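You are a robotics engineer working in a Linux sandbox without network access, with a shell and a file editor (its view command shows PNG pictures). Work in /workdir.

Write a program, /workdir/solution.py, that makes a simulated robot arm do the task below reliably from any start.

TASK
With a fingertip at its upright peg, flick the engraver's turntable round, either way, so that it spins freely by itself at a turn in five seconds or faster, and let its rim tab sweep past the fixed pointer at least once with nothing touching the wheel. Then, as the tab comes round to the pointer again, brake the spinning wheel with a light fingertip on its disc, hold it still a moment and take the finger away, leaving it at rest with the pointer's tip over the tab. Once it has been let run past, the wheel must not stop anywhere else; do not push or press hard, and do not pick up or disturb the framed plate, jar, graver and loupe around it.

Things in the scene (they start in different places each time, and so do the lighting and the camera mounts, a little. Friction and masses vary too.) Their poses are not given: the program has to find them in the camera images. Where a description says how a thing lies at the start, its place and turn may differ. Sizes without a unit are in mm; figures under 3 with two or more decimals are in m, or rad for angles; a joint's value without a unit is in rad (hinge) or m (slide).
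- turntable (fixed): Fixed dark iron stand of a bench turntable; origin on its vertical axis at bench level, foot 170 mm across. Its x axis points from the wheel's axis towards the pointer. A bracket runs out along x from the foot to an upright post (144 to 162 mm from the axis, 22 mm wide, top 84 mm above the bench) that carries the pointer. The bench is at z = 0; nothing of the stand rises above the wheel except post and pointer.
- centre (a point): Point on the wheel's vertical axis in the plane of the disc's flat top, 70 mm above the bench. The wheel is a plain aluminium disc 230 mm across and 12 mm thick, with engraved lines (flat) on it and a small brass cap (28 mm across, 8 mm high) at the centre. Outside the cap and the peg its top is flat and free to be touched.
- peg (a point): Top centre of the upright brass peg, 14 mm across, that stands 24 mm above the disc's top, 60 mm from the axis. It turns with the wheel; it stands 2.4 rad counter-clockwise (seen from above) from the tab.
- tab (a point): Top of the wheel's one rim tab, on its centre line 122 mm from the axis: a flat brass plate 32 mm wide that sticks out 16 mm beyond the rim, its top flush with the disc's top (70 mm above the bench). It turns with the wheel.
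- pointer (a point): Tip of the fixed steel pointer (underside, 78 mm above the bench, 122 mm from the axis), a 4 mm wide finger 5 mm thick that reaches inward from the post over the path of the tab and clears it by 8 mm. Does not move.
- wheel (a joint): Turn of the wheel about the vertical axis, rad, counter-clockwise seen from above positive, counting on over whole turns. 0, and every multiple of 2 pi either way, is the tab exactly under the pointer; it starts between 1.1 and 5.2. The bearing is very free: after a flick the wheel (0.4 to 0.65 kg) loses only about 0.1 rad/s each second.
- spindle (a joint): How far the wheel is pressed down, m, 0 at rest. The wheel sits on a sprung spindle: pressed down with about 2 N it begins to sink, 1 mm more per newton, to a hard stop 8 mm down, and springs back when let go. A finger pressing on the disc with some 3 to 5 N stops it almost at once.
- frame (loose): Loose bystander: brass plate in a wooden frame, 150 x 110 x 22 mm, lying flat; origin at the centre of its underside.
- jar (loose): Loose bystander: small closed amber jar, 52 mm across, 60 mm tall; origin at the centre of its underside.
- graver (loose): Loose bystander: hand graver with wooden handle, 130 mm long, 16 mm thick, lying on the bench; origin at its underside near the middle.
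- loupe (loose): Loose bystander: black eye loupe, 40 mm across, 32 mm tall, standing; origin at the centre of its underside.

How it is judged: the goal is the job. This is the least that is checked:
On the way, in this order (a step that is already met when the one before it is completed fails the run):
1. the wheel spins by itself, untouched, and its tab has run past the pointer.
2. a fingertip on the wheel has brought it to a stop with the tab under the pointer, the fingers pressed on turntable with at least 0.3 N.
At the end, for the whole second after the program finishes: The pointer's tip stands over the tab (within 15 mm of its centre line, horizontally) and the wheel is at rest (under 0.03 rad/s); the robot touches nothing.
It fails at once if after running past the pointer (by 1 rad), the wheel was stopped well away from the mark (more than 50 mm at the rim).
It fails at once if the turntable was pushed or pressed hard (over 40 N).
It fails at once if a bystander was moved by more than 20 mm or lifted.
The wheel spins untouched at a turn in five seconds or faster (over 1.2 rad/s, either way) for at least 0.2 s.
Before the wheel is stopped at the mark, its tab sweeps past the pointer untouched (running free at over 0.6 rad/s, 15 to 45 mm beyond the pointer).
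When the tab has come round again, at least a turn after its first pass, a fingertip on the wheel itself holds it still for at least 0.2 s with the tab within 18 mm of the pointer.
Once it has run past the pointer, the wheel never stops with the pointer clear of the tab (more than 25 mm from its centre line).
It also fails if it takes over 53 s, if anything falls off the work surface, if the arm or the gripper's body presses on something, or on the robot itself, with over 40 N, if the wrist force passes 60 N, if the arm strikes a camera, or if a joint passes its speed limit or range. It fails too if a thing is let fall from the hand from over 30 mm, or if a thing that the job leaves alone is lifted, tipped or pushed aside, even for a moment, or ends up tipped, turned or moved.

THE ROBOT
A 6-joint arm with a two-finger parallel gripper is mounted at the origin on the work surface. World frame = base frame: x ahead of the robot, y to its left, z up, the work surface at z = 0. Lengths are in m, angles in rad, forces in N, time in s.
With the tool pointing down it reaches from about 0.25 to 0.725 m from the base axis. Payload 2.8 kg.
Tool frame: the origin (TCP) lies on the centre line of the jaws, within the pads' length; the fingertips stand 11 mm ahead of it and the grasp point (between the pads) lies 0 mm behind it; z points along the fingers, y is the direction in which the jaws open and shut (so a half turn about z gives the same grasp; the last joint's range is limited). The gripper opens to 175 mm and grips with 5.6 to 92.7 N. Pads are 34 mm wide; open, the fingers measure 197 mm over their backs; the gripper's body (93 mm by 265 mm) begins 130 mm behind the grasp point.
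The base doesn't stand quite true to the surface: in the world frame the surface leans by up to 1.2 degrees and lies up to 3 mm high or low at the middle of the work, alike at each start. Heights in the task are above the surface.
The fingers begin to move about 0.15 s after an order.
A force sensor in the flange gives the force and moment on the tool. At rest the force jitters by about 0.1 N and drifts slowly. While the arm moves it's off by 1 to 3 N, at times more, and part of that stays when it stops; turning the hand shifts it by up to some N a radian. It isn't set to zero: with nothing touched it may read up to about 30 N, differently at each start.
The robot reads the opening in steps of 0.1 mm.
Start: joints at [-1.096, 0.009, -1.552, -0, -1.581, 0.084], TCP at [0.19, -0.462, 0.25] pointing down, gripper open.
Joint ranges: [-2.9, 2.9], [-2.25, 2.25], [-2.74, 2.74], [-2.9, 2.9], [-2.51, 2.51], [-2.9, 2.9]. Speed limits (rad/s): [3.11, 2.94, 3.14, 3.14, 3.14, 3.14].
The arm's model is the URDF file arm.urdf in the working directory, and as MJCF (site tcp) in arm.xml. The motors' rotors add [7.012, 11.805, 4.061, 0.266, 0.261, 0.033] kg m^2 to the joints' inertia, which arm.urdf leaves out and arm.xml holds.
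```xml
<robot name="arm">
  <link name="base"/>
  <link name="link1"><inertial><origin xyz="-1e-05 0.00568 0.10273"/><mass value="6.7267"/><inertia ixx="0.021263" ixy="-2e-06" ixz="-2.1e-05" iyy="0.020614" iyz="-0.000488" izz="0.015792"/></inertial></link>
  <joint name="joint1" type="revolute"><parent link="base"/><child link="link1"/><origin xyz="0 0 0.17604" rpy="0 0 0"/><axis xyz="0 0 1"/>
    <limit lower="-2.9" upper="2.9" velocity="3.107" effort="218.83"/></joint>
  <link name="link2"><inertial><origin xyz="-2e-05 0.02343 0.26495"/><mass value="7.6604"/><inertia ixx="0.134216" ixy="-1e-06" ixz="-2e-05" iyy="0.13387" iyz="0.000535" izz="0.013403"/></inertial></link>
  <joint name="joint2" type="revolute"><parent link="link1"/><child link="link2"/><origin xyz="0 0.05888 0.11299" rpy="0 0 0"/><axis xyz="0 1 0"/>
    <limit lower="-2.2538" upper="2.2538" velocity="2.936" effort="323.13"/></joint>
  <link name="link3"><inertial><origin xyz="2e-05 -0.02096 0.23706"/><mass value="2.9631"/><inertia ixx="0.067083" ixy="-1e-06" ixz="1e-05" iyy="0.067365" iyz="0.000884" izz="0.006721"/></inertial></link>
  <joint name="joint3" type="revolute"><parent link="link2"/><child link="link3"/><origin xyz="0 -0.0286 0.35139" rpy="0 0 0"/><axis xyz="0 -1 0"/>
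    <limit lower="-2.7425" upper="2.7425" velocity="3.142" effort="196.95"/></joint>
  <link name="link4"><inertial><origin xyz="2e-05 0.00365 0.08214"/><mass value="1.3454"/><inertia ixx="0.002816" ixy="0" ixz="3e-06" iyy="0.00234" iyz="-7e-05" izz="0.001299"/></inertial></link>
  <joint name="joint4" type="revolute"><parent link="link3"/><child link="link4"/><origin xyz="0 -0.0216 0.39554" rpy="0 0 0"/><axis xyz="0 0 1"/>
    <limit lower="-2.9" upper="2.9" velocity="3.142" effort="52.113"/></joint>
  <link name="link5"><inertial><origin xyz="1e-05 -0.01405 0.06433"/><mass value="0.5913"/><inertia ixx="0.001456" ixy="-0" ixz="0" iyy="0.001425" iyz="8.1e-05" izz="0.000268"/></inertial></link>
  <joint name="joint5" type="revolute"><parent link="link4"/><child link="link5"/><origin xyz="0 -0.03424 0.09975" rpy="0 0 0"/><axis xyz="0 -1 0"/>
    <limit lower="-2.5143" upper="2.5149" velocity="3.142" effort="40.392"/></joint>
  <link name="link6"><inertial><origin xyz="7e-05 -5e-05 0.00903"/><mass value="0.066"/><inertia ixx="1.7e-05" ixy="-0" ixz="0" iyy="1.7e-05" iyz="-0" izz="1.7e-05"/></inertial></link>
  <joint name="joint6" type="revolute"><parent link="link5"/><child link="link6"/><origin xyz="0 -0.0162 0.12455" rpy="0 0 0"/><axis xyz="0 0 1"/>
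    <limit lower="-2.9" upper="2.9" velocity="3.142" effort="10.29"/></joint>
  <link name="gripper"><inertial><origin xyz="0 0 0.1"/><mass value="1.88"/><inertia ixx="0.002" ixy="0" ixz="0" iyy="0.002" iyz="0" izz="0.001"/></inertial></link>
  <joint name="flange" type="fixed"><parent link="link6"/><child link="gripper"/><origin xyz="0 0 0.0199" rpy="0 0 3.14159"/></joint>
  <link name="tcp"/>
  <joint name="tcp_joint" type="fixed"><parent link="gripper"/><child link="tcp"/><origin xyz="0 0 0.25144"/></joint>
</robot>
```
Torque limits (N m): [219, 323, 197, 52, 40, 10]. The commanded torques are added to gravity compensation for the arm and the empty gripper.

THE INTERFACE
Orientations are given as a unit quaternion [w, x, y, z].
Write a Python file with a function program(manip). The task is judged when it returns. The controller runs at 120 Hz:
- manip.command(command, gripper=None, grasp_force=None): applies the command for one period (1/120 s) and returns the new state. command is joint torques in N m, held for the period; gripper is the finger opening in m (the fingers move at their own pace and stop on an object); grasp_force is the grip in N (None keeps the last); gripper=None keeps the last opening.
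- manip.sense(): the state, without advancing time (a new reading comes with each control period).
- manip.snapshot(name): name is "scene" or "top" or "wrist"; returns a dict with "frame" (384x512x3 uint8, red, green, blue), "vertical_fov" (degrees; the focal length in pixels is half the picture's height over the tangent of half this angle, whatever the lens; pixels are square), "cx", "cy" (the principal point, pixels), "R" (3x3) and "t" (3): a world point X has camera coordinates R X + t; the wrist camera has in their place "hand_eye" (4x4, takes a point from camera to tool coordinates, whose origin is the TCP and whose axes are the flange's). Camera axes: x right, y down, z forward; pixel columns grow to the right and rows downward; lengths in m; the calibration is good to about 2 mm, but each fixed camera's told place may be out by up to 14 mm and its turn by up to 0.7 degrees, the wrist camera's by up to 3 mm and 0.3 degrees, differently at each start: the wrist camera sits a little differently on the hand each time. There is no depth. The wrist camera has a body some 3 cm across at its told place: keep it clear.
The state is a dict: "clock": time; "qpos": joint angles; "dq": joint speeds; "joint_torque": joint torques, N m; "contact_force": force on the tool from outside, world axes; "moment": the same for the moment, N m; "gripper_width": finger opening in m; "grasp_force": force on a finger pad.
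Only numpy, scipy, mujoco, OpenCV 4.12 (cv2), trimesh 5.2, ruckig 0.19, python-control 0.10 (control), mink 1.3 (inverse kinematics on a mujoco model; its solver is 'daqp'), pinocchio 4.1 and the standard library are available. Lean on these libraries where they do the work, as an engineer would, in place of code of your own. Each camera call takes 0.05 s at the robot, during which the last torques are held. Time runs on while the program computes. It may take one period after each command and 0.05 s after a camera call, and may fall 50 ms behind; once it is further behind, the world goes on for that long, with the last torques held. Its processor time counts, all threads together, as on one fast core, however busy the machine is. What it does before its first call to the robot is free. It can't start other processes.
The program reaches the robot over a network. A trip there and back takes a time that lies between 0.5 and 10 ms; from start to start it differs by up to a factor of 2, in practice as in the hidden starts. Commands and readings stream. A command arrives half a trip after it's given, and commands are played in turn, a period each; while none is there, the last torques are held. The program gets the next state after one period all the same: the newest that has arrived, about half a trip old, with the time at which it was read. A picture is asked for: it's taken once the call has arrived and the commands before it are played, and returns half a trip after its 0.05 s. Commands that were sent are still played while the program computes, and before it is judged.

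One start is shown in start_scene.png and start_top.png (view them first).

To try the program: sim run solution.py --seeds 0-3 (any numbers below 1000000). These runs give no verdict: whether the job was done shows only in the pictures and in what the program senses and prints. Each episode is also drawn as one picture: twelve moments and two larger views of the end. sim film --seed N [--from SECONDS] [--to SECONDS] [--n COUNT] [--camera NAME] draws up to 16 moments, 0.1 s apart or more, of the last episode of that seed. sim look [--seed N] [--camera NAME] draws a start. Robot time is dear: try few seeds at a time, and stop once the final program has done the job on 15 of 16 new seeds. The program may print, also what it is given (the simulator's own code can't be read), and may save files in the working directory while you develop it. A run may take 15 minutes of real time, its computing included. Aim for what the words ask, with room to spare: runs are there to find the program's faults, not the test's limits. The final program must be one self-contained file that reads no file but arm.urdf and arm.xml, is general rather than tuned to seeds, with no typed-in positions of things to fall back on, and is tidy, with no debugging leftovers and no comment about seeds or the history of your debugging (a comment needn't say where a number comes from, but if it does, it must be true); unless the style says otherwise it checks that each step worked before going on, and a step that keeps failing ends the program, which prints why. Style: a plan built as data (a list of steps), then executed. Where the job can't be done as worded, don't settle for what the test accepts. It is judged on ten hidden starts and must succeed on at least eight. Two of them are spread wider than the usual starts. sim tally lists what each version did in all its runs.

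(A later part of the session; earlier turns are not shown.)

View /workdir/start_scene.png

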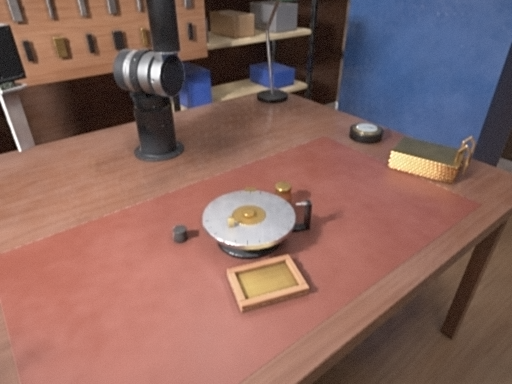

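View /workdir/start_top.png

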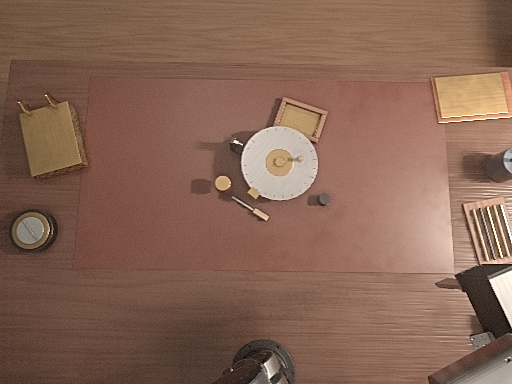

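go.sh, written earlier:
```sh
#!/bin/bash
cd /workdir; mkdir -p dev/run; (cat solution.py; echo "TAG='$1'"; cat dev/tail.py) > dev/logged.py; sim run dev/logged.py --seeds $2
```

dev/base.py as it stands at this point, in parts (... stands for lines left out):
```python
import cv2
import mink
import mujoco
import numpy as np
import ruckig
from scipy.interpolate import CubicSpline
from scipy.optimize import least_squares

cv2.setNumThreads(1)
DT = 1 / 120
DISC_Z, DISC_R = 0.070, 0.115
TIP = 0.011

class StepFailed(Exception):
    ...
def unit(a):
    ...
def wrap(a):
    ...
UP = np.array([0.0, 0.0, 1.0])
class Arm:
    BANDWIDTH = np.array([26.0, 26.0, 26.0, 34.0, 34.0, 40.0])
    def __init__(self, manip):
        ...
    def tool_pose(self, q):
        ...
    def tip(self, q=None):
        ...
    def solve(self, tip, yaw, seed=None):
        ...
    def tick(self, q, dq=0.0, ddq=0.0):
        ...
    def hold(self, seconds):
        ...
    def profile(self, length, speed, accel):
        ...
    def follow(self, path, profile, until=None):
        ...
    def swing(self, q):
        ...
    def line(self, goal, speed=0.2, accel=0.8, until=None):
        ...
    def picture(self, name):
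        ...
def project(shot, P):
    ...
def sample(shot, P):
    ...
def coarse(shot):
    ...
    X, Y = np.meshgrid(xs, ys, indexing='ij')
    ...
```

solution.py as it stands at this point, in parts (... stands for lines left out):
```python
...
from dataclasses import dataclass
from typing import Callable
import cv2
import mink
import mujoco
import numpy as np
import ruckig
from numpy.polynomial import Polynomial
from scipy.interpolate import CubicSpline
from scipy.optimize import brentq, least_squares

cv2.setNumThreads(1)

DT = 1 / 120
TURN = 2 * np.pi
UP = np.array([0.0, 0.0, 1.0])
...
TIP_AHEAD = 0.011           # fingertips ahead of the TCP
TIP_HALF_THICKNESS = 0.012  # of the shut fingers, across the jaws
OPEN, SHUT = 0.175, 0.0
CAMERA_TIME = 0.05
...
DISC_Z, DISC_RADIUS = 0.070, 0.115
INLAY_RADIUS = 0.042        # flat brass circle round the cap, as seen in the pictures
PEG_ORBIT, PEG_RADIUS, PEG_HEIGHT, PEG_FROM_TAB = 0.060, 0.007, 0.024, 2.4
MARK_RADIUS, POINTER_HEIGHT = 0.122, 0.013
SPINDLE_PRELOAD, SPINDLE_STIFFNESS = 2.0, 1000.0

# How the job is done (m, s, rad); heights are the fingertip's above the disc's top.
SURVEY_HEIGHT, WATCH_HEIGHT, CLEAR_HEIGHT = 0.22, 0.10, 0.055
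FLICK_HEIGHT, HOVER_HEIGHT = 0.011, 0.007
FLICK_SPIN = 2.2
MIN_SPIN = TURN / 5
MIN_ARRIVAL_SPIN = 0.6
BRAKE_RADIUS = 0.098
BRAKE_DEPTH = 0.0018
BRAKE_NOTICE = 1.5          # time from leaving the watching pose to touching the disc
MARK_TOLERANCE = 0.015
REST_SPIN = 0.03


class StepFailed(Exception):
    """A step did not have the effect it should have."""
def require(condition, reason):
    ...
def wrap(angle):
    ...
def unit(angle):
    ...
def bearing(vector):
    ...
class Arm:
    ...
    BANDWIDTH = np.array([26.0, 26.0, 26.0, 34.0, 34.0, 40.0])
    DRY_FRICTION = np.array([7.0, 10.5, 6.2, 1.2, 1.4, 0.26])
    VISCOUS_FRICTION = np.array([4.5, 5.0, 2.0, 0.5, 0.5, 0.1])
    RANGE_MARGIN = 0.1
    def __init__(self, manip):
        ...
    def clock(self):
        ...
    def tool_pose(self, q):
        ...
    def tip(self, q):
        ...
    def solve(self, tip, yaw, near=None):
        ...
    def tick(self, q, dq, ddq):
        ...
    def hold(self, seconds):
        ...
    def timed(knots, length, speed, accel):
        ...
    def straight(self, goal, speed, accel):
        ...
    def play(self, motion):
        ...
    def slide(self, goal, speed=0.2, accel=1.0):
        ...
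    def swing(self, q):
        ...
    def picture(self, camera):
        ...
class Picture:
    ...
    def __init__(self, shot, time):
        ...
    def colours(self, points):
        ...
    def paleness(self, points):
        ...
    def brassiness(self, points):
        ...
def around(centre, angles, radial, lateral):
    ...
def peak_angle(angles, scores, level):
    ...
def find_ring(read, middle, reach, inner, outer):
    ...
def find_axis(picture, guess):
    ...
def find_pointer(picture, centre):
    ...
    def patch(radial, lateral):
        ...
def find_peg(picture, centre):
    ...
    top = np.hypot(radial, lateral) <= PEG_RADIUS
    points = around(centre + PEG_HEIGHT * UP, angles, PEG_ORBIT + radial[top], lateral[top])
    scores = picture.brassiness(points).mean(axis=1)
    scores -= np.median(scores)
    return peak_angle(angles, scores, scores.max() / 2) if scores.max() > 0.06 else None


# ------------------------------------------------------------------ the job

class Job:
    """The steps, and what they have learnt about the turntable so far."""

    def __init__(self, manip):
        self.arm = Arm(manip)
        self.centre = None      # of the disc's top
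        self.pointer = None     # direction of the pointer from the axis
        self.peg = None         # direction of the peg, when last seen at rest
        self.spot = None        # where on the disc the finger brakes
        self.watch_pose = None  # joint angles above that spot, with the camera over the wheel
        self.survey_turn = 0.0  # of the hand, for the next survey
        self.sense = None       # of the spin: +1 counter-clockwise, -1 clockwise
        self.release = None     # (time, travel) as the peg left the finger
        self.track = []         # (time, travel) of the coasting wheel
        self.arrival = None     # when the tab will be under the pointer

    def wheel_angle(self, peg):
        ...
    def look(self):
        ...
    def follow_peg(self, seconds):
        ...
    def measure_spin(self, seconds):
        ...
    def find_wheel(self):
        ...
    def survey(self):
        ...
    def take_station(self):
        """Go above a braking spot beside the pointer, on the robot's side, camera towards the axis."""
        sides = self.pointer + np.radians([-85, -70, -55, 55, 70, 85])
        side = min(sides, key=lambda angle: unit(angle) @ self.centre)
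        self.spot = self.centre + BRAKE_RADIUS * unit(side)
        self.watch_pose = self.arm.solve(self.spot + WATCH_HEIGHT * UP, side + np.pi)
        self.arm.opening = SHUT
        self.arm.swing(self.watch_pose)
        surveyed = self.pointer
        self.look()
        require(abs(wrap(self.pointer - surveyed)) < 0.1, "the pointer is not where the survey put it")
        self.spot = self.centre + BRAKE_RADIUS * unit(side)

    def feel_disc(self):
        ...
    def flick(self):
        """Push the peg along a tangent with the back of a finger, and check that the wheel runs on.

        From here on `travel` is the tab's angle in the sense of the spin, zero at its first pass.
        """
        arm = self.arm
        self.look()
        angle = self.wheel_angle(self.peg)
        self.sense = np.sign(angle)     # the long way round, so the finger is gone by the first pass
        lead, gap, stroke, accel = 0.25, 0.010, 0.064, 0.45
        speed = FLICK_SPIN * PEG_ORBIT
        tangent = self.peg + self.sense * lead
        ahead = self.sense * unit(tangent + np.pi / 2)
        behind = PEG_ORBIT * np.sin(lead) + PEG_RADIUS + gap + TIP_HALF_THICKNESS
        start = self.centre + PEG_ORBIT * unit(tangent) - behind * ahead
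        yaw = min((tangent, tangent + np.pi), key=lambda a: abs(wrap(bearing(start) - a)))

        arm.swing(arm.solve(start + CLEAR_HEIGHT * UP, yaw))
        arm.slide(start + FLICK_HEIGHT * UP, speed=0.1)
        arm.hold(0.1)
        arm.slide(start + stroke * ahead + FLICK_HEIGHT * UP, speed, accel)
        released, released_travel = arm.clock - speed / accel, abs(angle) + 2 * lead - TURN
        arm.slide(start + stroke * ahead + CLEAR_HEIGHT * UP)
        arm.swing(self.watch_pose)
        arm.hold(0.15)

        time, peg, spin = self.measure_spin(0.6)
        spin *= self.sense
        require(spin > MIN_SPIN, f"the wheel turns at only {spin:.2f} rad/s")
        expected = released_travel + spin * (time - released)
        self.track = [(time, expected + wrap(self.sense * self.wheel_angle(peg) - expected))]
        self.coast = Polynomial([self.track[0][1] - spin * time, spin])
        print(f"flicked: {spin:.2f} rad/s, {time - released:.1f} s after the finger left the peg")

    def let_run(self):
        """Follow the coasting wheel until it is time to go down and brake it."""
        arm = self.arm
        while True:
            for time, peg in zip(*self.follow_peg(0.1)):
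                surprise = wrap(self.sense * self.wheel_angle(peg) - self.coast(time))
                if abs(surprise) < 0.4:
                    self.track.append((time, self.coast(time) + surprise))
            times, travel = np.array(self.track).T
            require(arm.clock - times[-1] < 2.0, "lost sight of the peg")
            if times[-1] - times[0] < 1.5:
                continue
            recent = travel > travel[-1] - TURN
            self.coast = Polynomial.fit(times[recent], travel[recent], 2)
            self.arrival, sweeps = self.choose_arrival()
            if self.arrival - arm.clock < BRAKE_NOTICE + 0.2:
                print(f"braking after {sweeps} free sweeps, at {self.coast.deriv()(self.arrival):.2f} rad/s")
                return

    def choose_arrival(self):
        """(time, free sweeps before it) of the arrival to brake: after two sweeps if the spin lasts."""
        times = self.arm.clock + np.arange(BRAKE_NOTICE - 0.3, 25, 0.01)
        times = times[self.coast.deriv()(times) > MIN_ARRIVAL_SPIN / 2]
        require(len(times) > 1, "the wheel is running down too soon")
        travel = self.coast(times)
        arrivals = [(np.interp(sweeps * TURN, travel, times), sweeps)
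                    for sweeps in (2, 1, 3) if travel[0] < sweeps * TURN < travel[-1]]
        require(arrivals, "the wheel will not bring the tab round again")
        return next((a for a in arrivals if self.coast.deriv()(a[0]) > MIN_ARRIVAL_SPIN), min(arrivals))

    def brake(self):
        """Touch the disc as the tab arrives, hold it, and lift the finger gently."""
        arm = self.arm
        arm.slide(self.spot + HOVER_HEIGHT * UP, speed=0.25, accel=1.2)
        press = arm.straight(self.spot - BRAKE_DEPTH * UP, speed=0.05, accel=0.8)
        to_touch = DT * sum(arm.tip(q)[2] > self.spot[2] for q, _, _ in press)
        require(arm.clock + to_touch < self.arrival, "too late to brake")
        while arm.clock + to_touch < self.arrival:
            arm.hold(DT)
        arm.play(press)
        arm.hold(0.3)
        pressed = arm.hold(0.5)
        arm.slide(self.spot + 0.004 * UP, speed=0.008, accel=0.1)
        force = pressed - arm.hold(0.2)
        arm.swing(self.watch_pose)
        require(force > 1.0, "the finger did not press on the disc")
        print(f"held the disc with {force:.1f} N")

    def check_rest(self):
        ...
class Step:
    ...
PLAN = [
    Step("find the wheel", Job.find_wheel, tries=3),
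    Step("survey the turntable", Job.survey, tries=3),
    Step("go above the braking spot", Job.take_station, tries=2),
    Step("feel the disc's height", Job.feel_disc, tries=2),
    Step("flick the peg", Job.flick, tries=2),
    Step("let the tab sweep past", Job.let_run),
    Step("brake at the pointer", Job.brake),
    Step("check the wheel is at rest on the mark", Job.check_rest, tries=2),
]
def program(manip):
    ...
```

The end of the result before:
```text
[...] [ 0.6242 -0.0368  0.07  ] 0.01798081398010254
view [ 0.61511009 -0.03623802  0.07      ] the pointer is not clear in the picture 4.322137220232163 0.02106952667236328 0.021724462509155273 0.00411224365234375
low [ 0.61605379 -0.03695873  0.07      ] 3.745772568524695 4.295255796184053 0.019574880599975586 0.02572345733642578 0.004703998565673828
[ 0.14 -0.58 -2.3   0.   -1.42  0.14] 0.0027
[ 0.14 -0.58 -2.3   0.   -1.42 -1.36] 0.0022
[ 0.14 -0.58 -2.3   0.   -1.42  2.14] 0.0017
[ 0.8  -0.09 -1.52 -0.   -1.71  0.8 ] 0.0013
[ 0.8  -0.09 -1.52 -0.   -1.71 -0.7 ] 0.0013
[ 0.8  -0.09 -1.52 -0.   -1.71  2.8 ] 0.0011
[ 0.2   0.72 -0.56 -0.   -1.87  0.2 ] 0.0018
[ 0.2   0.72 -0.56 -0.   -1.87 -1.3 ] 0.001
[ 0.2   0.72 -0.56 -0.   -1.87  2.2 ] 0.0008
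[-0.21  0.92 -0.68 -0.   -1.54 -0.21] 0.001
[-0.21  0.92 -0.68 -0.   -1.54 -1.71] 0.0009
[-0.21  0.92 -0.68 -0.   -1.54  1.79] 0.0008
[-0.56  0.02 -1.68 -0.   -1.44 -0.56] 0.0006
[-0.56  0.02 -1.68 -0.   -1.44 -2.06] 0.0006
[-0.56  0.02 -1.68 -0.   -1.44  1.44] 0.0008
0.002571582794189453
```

```bash
cd /workdir; dev/go.sh a 0,5
```

```text
seed 0: ran (24.54 s)
  peaks (forces smoothed over 0.04 s; joint_speed as a share of its limit): {'wrist_N': 5.14, 'joint_speed': 0.52}
  printed:
    flicked: 2.16 rad/s, 2.5 s after the finger left the peg
    braking after 2 free sweeps, at 1.58 rad/s
    held the disc with 3.8 N
    check the wheel is at rest on the mark, try 1 of 2: lost sight of the peg
    check the wheel is at rest on the mark, try 2 of 2: lost sight of the peg
    gave up: could not check the wheel is at rest on the mark
    dev/run/a_616_-36.pkl
seed 5: ran (23.27 s)
  peaks (forces smoothed over 0.04 s; joint_speed as a share of its limit): {'wrist_N': 6.64, 'joint_speed': 0.52}
  printed:
    flicked: 2.75 rad/s, 2.3 s after the finger left the peg
    braking after 2 free sweeps, at 2.28 rad/s
    held the disc with 3.1 N
    check the wheel is at rest on the mark, try 1 of 2: the tab stopped +24 mm from the pointer
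    check the wheel is at rest on the mark, try 2 of 2: the tab stopped +24 mm from the pointer
    gave up: could not check the wheel is at rest on the mark
    dev/run/a_478_132.pkl
seed 0 drawn, picture: /workdir/pics/film_6_0.png
seed 5 drawn, picture: /workdir/pics/film_6_5.png
2 run
```

```bash
cd /workdir; cat > dev/an.py <<'E'
import sys; sys.path.insert(0,'.')
from solution import *
import pickle,glob
import matplotlib; matplotlib.use('Agg'); import matplotlib.pyplot as pl
class M:
    def sense(s): return dict(qpos=np.zeros(6),dq=np.zeros(6),clock=0)
arm=Arm(M())
def P(d):
    p=Picture.__new__(Picture); p.__dict__.update(d); p.frame=p.frame.astype(np.float32); return p
def load(f): return pickle.load(open(f,'rb'))
if __name__=='__main__':
  fs=sorted(glob.glob('dev/run/%s*.pkl'%sys.argv[1])); rows=[]
  fig,ax=pl.subplots(6,len(fs),figsize=(8*len(fs),17),squeeze=False)
  for k,f in enumerate(fs):
    o=load(f); L=o['log']; t=L[:,0]; mk=o['marks']; print(f,mk,o['arrival'],o['spot'],o['sense'])
    ref=np.array([arm.tip(q) for q in L[:,1:7]]); act=np.array([arm.tip(q) for q in L[:,7:13]])
    def tm(s): return [x for n,x in mk if n.startswith(s)][0]
    m=(t>tm('feel'))&(t<tm('flick'))&(act[:,2]<o['spot'][2]+0.016)
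    ax[0,k].plot(t[m],L[m,21]-L[m,21][0],t[m],(act[m,2]-o['spot'][2])*1e3); ax[0,k].set_title('probe')
    m=(t>tm('flick'))&(t<tm('let'))&(act[:,2]<o['spot'][2]+0.03)
    ax[1,k].plot(t[m],L[m,19:22]-L[m,19:22][0]); ax[1,k].plot(t[m],np.linalg.norm(np.gradient(act,t,axis=0)[m],axis=1)*100,'k');ax[1,k].plot(t[m],(act-ref)[m]*1e3,':')
    T=np.array(o['track']); 
    for d in (2,3): ax[2,k].plot(T[:,0],T[:,1]-Polynomial.fit(T[:,0],T[:,1],d)(T[:,0]),'.-')
    print(Polynomial.fit(T[:,0],T[:,1],3).deriv(2)(T[[0,-1],0]), np.diff(T[:,0])[:10])
    m=(t>o['arrival']-0.4)&(t<o['arrival']+2.2)
    ax[3,k].plot(t[m]-o['arrival'],L[m,19:22]-L[m,19:22][0]); ax[3,k].plot(t[m]-o['arrival'],(act[m,2]-o['spot'][2])*1e3,'k')
    ax[4,k].plot(t[m]-o['arrival'],(act-ref)[m]*1e3)
    ax[5,k].plot(t,L[:,22:28])
    W=[p for p in o['pics'] if p['cam']=='wrist']
    rows.append(np.hstack([W[i]['frame'] for i in (0,1,20,-1)]))
  for a in ax.ravel(): a.grid()
  pl.tight_layout(); pl.savefig('dev/g.png',dpi=80); cv2.imwrite('dev/m.png',np.vstack(rows)[...,::-1])
E
python dev/an.py a
```

View /workdir/dev/m.png

View /workdir/dev/g.png

```text
dev/run/a_478_132.pkl [('find the wheel', 0.0), ('survey the turntable', 0.0583), ('go above the braking spot', 1.6917), ("feel the disc's height", 3.1417), ('flick the peg', 8.425), ('let the tab sweep past', 13.7667), ('brake at the pointer', 15.8), ('check the wheel is at rest on the mark', 19.9083), ('check the wheel is at rest on the mark', 20.9417)] 17.383754455558904 [0.44724852 0.04005074 0.06841868] 1.0
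[-0.08508022 -0.1771517 ] [0.35379091 0.0667     0.0583     0.0583     0.0584     0.0583
 0.0583     0.0667     0.0583     0.0584    ]
dev/run/a_616_-36.pkl [('find the wheel', 0.0), ('survey the turntable', 0.0583), ('go above the braking spot', 1.475), ("feel the disc's height", 2.5583), ('flick the peg', 7.6083), ('let the tab sweep past', 13.3583), ('brake at the pointer', 17.0333), ('check the wheel is at rest on the mark', 21.175), ('check the wheel is at rest on the mark', 22.2083)] 18.67250024525674 [ 0.52397006 -0.00293393  0.06972418] -1.0
[-0.05777341 -0.13088436] [0.32754 0.0583  0.0583  0.0584  0.0583  0.0583  0.0667  0.0583  0.0584
 0.0583 ]
```

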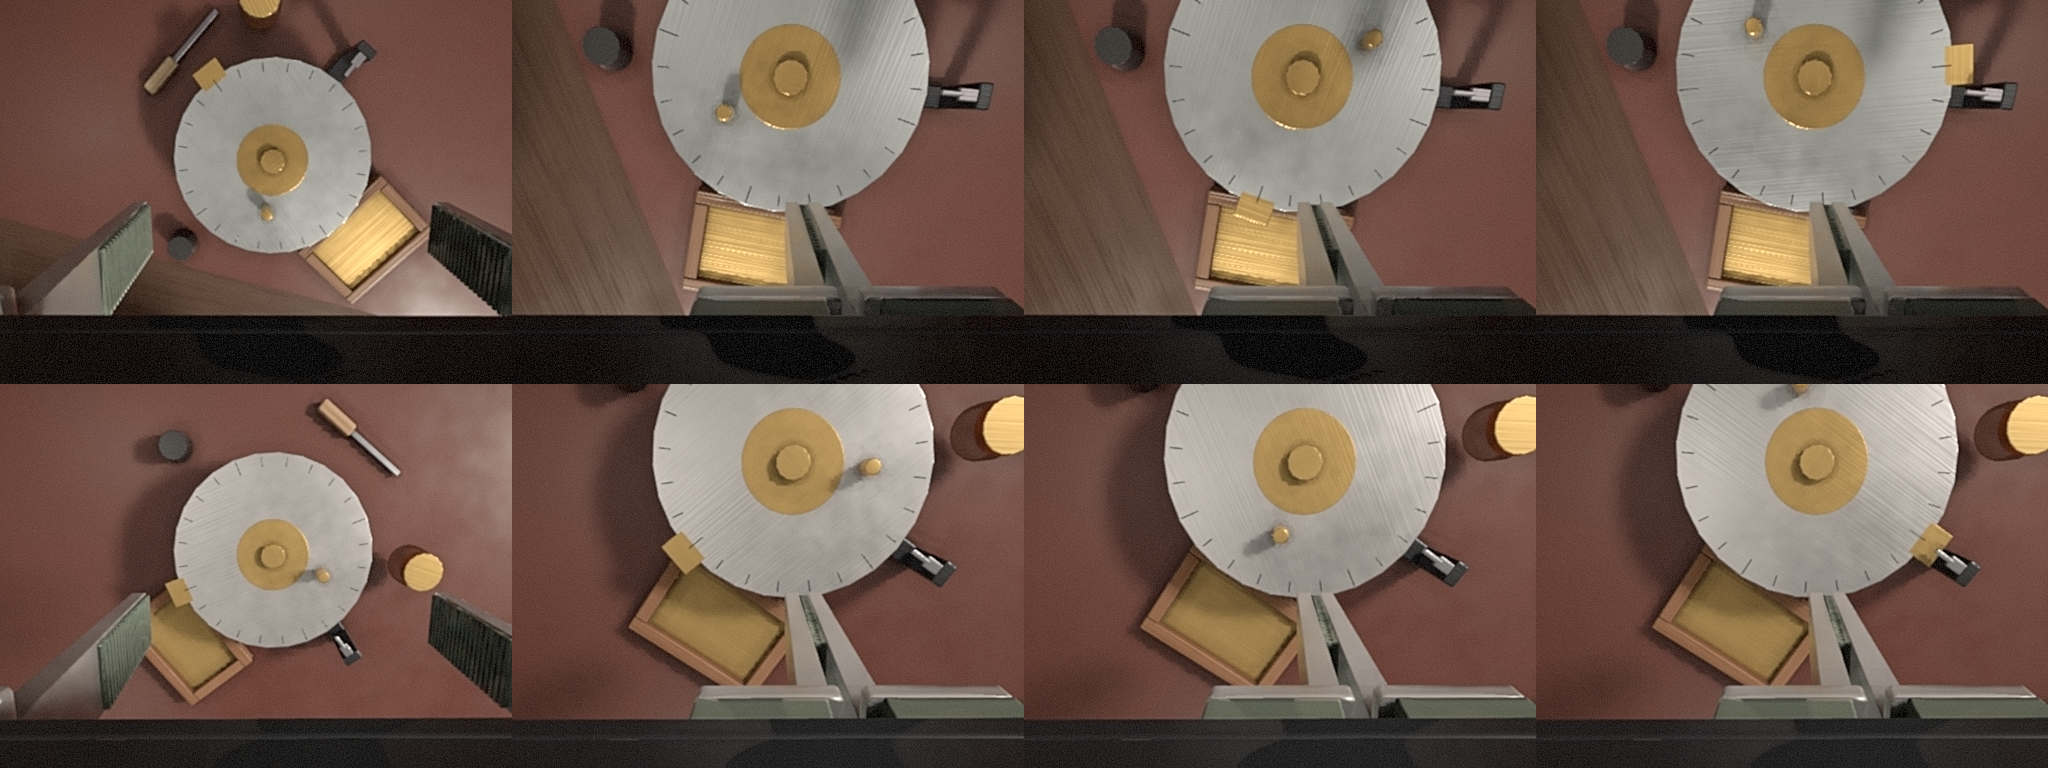

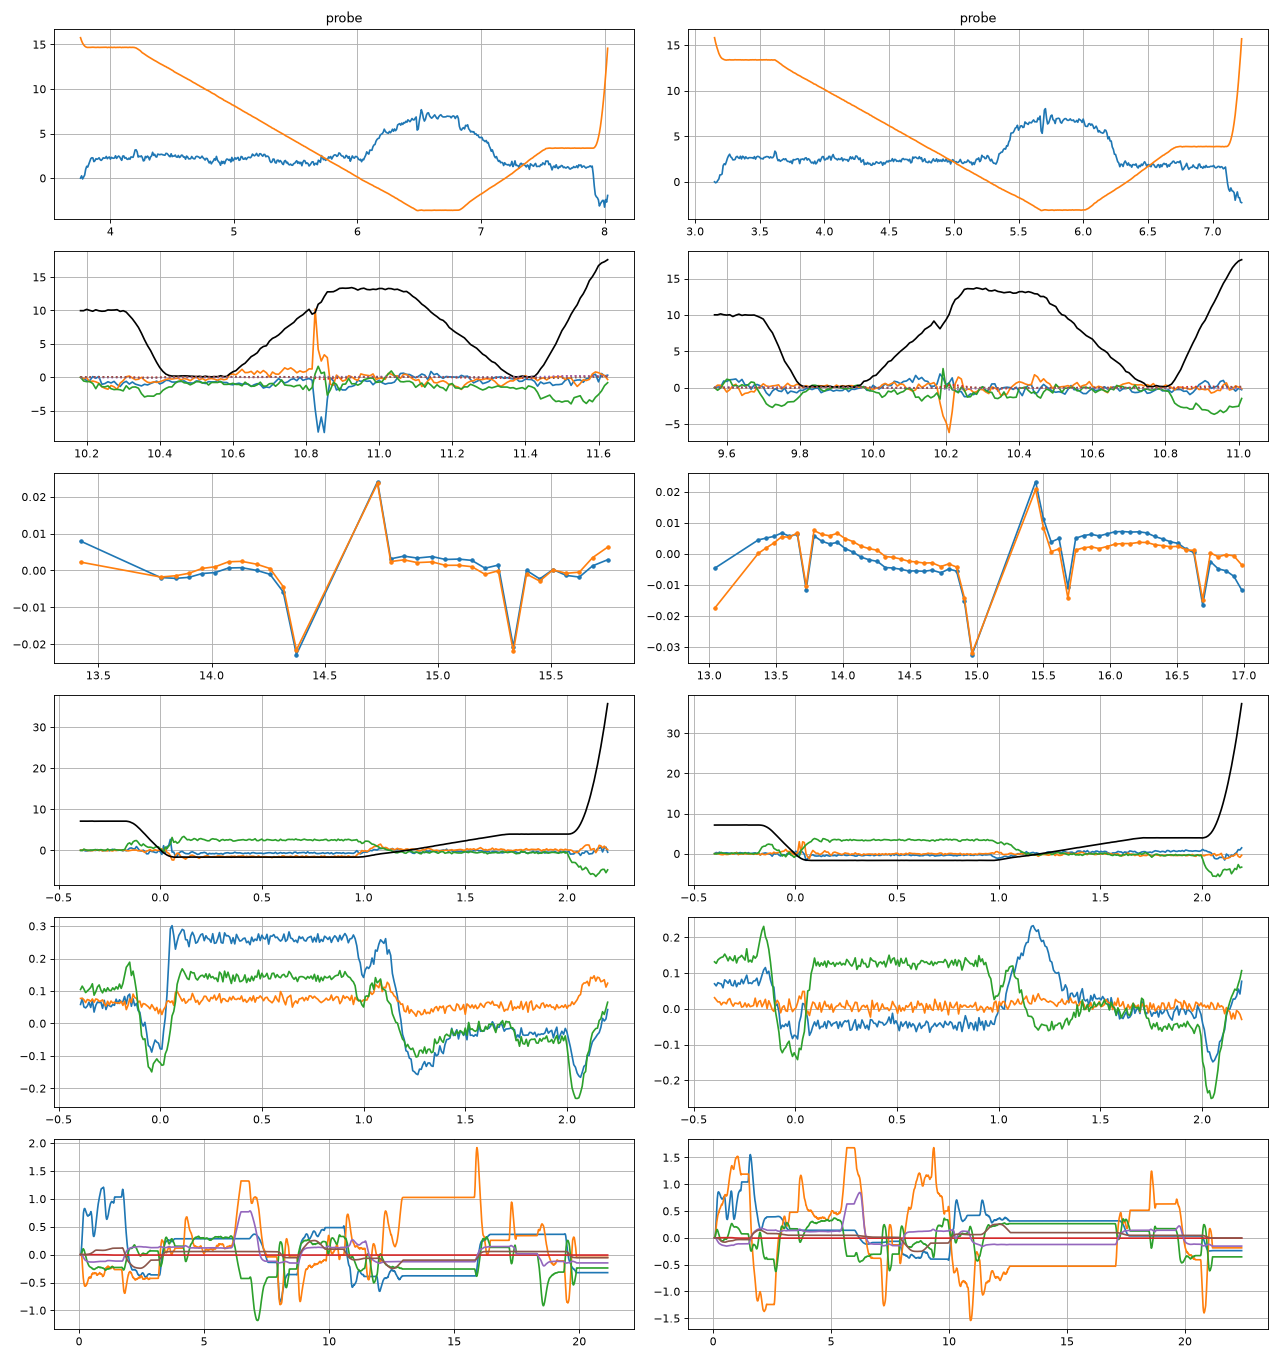

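```bash
cd /workdir; cat > dev/an2.py <<'E'
from an import *
fs=sorted(glob.glob('dev/run/%s*.pkl'%sys.argv[1]))
fig,ax=pl.subplots(3,len(fs),figsize=(8*len(fs),13),squeeze=False)
for k,f in enumerate(fs):
    o=load(f); L=o['log']; t=L[:,0]
    W=[p for p in o['pics'] if p['cam']=='wrist' and o['track'][0][0]-0.35<p['time']<o['arrival']]
    D=np.array([(p['t0'],p['time'],find_peg(P(p),o['centre']) or np.nan) for p in W]); D=D[~np.isnan(D[:,2])]
    a=np.unwrap(D[:,2])*o['sense']; print(np.round(D[:,1]-D[:,0],4))
    for i in (0,1): ax[0,k].plot(D[:,i],a-Polynomial.fit(D[:,i],a,2)(D[:,i]),'.-')
    m=(t>o['arrival']-0.2)&(t<o['arrival']+0.25)
    act=np.array([arm.tip(q) for q in L[m,7:13]]); r=o['spot']-o['centre']; r/=np.linalg.norm(r); tg=np.cross(UP,r)*o['sense']
    F=L[m,19:22]-L[m,19:22][:3].mean(0)
    ax[1,k].plot(t[m]-o['arrival'],np.c_[F@tg,F@r,F[:,2],(act[:,2]-o['spot'][2])*1e3],'.-'); ax[1,k].grid()
    g=np.arange(-0.05,0.05,0.0002); X,Y=np.meshgrid(g,g,indexing='ij')
    im=P(o['pics'][-1]).colours(o['centre']+0.008*UP+(0.122+Y[...,None])*unit(o['pointer'])+X[...,None]*unit(o['pointer']+np.pi/2)*o['sense'])
    ax[2,k].imshow(np.moveaxis(im,0,-1)/255,origin='lower',extent=[-50,50,-50,50]); ax[2,k].grid(alpha=.3)
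pl.tight_layout(); pl.savefig('dev/g.png',dpi=80)
E
python dev/an2.py a
```

View /workdir/dev/g.png

```text
[0.0083 0.0083 0.0084 0.0083 0.0083 0.0167 0.0083 0.0084 0.0083 0.0083
 0.0084 0.0083 0.0167 0.0083 0.0083 0.0084 0.0083 0.0083 0.0167 0.0083
 0.0084 0.0083 0.0083 0.0084 0.0083 0.0083 0.0167 0.0083 0.0084 0.0083
 0.0083 0.0084 0.0166 0.0084 0.0083 0.0083 0.0084 0.0083 0.0083 0.0167]
[0.0167 0.0083 0.0084 0.0083 0.0083 0.0084 0.0083 0.0083 0.0167 0.0083
 0.0084 0.0083 0.0083 0.0084 0.0083 0.0083 0.0167 0.0083 0.0084 0.0083
 0.0083 0.0084 0.0083 0.0083 0.0084 0.0166 0.0084 0.0083 0.0083 0.0084
 0.0083 0.0083 0.0084 0.0166 0.0084 0.0083 0.0083 0.0084 0.0084 0.0083
 0.0083 0.0084 0.0166 0.0084 0.0083 0.0083 0.0084 0.0083 0.0083 0.0084
 0.0083 0.0167 0.0083 0.0083 0.0084 0.0083 0.0083 0.0084 0.0083 0.0167
 0.0083 0.0083 0.0084 0.0083 0.0083]
```

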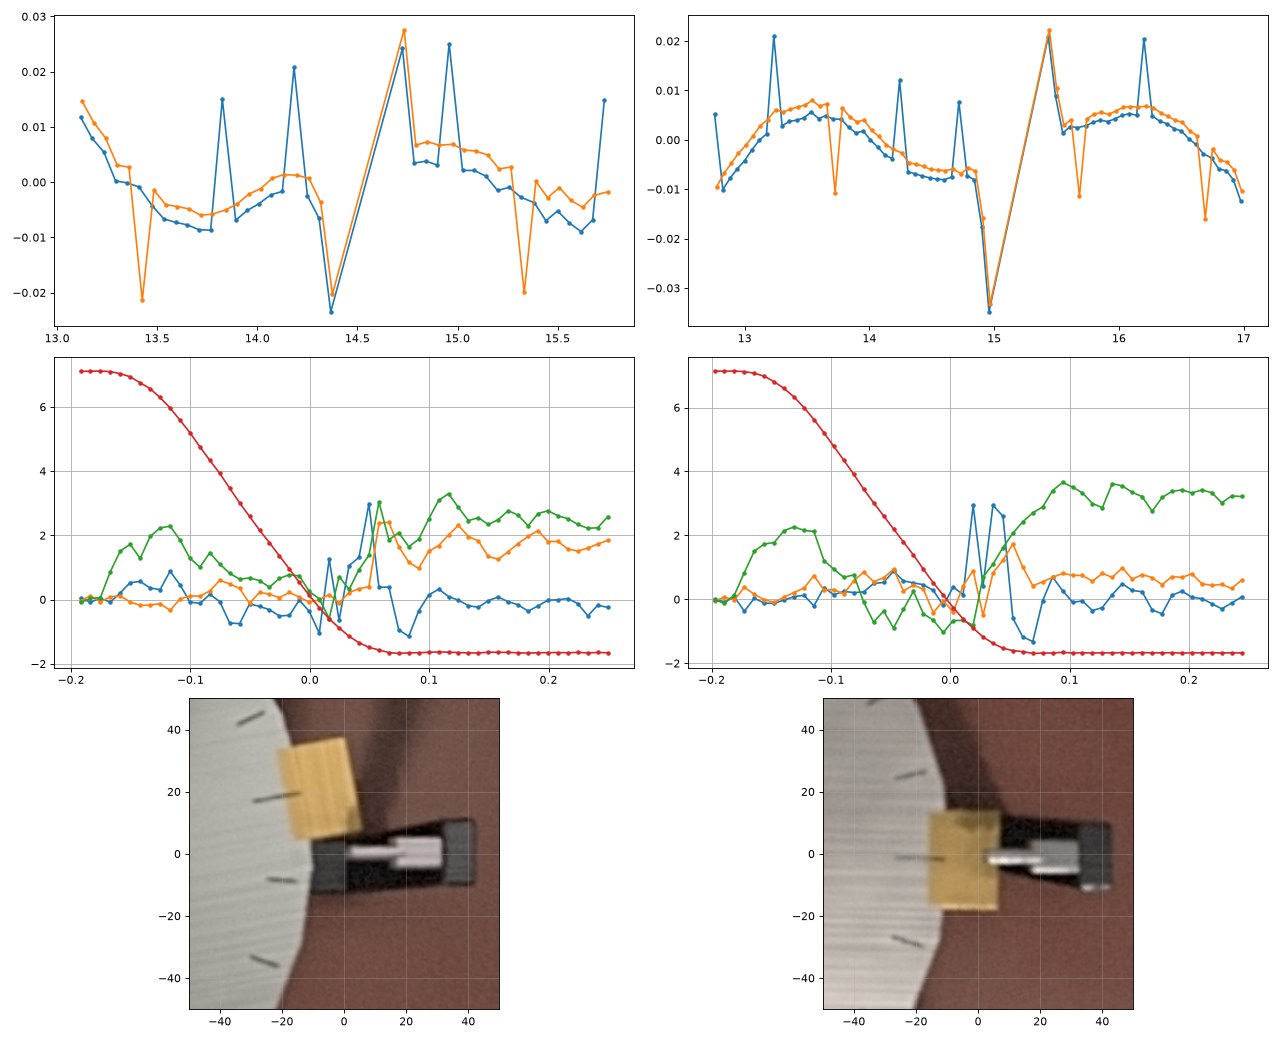

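```bash
cd /workdir; python - <<'E'
s=open('solution.py').read()
def rep(a,b):
    global s
    assert s.count(a)==1,a
    s=s.replace(a,b)
rep("import brentq, least_squares","import least_squares")
rep("0.22, 0.10, 0.055\n","0.22, 0.11, 0.055\nWATCH_RADIUS = 0.076        # from here the camera sees the peg's whole orbit\n")
rep("FLICK_SPIN = 2.2","FLICK_SPIN = 2.15")
rep("MIN_ARRIVAL_SPIN = 0.6\n","MIN_ARRIVAL_SPIN = 0.7      # a slower wheel is too near stopping by itself\nLATEST_ARRIVAL = 42.0\n")
rep("BRAKE_DEPTH = 0.0018","BRAKE_DEPTH = 0.0023\nBRAKE_LAG = 0.03            # the wheel runs on for about this long after the touch")
rep("self.arm.solve(self.spot + WATCH_HEIGHT * UP, side + np.pi)","self.arm.solve(self.centre + WATCH_RADIUS * unit(side) + WATCH_HEIGHT * UP, side + np.pi)")
rep("        self.spot = self.centre + BRAKE_RADIUS * unit(side)\n        self.watch","        self.watch")
rep("0.25, 0.010, 0.064, 0.45","0.25, 0.008, 0.066, 0.3")
a=s.index("    def let_run"); b=s.index("    def brake")
s=s[:a]+'''    def let_run(self):
        """Follow the coasting wheel until it is time to go down and brake it."""
        while True:
            for time, peg in zip(*self.follow_peg(0.1)):
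                surprise = wrap(self.sense * self.wheel_angle(peg) - self.coast(time))
                if abs(surprise) < 0.3:
                    self.track.append((time, self.coast(time) + surprise))
            require(self.arm.clock - self.track[-1][0] < 3.0, "lost sight of the peg")
            self.coast = fit_coasting(*np.array(self.track).T)
            self.arrival, sweeps = self.choose_arrival()
            if self.arrival - self.arm.clock < BRAKE_NOTICE:
                print(f"braking after {sweeps} free sweeps, at {self.coast.deriv()(self.arrival):.2f} rad/s")
                return

    def choose_arrival(self):
        """(time, sweeps before it) of the tab's last safe arrival: the slower, the more exact the stop."""
        spin = self.coast.deriv()
        times = self.arm.clock + np.arange(BRAKE_NOTICE - 0.3, 15, 0.02)
        times = times[np.cumprod(spin(times) > 0, dtype=bool)]
        require(len(times) > 1, "the wheel is running down too soon")
        travel = self.coast(times)
        arrivals = [(np.interp(sweeps * TURN, travel, times), sweeps)
                    for sweeps in range(1, int(travel[-1] / TURN) + 1) if sweeps * TURN > travel[0]]
        require(arrivals, "the wheel will not bring the tab round again")
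        safe = [a for a in arrivals if spin(a[0]) > MIN_ARRIVAL_SPIN and a[0] < LATEST_ARRIVAL]
        return safe[-1] if safe else arrivals[0]

'''+s[b:]
rep("# ------------------------------------------------------------------ the job\n",'''def fit_coasting(times, travel):
    """The wheel's travel as a cubic in time, fitted to its last two turns.

    A once-a-turn term soaks up the error from a misplaced axis. Priors keep
    the fit sensible while the track is still short.
    """
    recent = travel > travel[-1] - 2 * TURN
    now, travel = times[-1], travel[recent]
    t = times[recent] - now
    terms = np.column_stack([t**0, t, t**2 / 2, t**3 / 6, np.cos(travel), np.sin(travel)])
    noise, mean, spread = 0.015, np.array([-0.1, 0, 0, 0]), np.array([0.04, 0.004, 0.01, 0.01])
    solution = np.linalg.lstsq(np.vstack([terms / noise, np.eye(6)[2:] / spread[:, None]]),
                               np.concatenate([travel / noise, mean / spread]))[0]
    return Polynomial(solution[:4] / [1, 1, 2, 6], domain=[now - 1, now + 1])


# ------------------------------------------------------------------ the job
''')
rep("        self.release = None     # (time, travel) as the peg left the finger\n","")
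rep("        self.arrival = None ","        self.coast = None       # its travel as a function of time\n        self.arrival = None ")
rep('''        to_touch = DT * sum(arm.tip(q)[2] > self.spot[2] for q, _, _ in press)
        require(arm.clock + to_touch < self.arrival, "too late to brake")
        while arm.clock + to_touch < self.arrival:''','''        to_stop = DT * sum(arm.tip(q)[2] > self.spot[2] for q, _, _ in press) + BRAKE_LAG
        require(arm.clock + to_stop < self.arrival, "too late to brake")
        while arm.clock + to_stop < self.arrival - DT / 2:''')
rep("BRAKE_NOTICE = 1.5 ","BRAKE_NOTICE = 1.4 ")
open('solution.py','w').write(s)
E
dev/go.sh b 1,2,5; python dev/an.py b; cp dev/g.png dev/g1.png; python dev/an2.py b >/dev/null
```

View /workdir/dev/g.png

View /workdir/dev/g1.png

View /workdir/dev/m.png

```text
seed 1: ran (24.41 s, 0.11 s of it while the program computed)
  peaks (forces smoothed over 0.04 s; joint_speed as a share of its limit): {'wrist_N': 4.66, 'joint_speed': 0.52}
  printed:
    flicked: 1.99 rad/s, 2.3 s after the finger left the peg
    braking after 2 free sweeps, at 1.33 rad/s
    held the disc with 4.3 N
    at rest, the tab -2.0 mm past the pointer
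    done
    dev/run/b_574_81.pkl
seed 2: stopped at 26.27 s: the program stopped with an error, or used up its computing time (26.27 s)
  peaks (forces smoothed over 0.04 s; joint_speed as a share of its limit): {'wrist_N': 5.4, 'joint_speed': 0.52}
  printed:
    Traceback (most recent call last):
      File "/workdir/dev/logged.py", line 547, in program
        pickle.dump(o,open(n,'wb'))
        ~~~~~~~~~~~^^^^^^^^^^^^^^^^
    OSError: [Errno 27] File too large
    flicked: 2.10 rad/s, 2.4 s after the finger left the peg
    braking after 3 free sweeps, at 1.21 rad/s
    held the disc with 4.1 N
    at rest, the tab -4.0 mm past the pointer
    done
    dev/run/b_621_-88.pkl
seed 5: stopped at 30.11 s: the program stopped with an error, or used up its computing time (30.11 s)
  peaks (forces smoothed over 0.04 s; joint_speed as a share of its limit): {'wrist_N': 6.54, 'joint_speed': 0.52}
  printed:
    Traceback (most recent call last):
      File "/workdir/dev/logged.py", line 547, in program
        pickle.dump(o,open(n,'wb'))
        ~~~~~~~~~~~^^^^^^^^^^^^^^^^
    OSError: [Errno 27] File too large
    flicked: 2.01 rad/s, 2.4 s after the finger left the peg
    braking after 3 free sweeps, at 0.75 rad/s
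    held the disc with 4.6 N
    at rest, the tab -1.8 mm past the pointer
    done
    dev/run/b_478_132.pkl
seed 1 drawn, picture: /workdir/pics/film_9_1.png
seed 2 drawn, picture: /workdir/pics/film_9_2.png
seed 5 drawn, picture: /workdir/pics/film_9_5.png
3 run
Traceback (most recent call last):
  File "/workdir/dev/an.py", line 15, in <module>
    o=load(f); L=o['log']; t=L[:,0]; mk=o['marks']; print(f,mk,o['arrival'],o['spot'],o['sense'])
  File "/workdir/dev/an.py", line 10, in load
    def load(f): return pickle.load(open(f,'rb'))
                        ~~~~~~~~~~~^^^^^^^^^^^^^^
_pickle.UnpicklingError: pickle data was truncated
Traceback (most recent call last):
  File "/workdir/dev/an2.py", line 5, in <module>
    o=load(f); L=o['log']; t=L[:,0]
  File "/workdir/dev/an.py", line 10, in load
    def load(f): return pickle.load(open(f,'rb'))
                        ~~~~~~~~~~~^^^^^^^^^^^^^^
_pickle.UnpicklingError: pickle data was truncated
```

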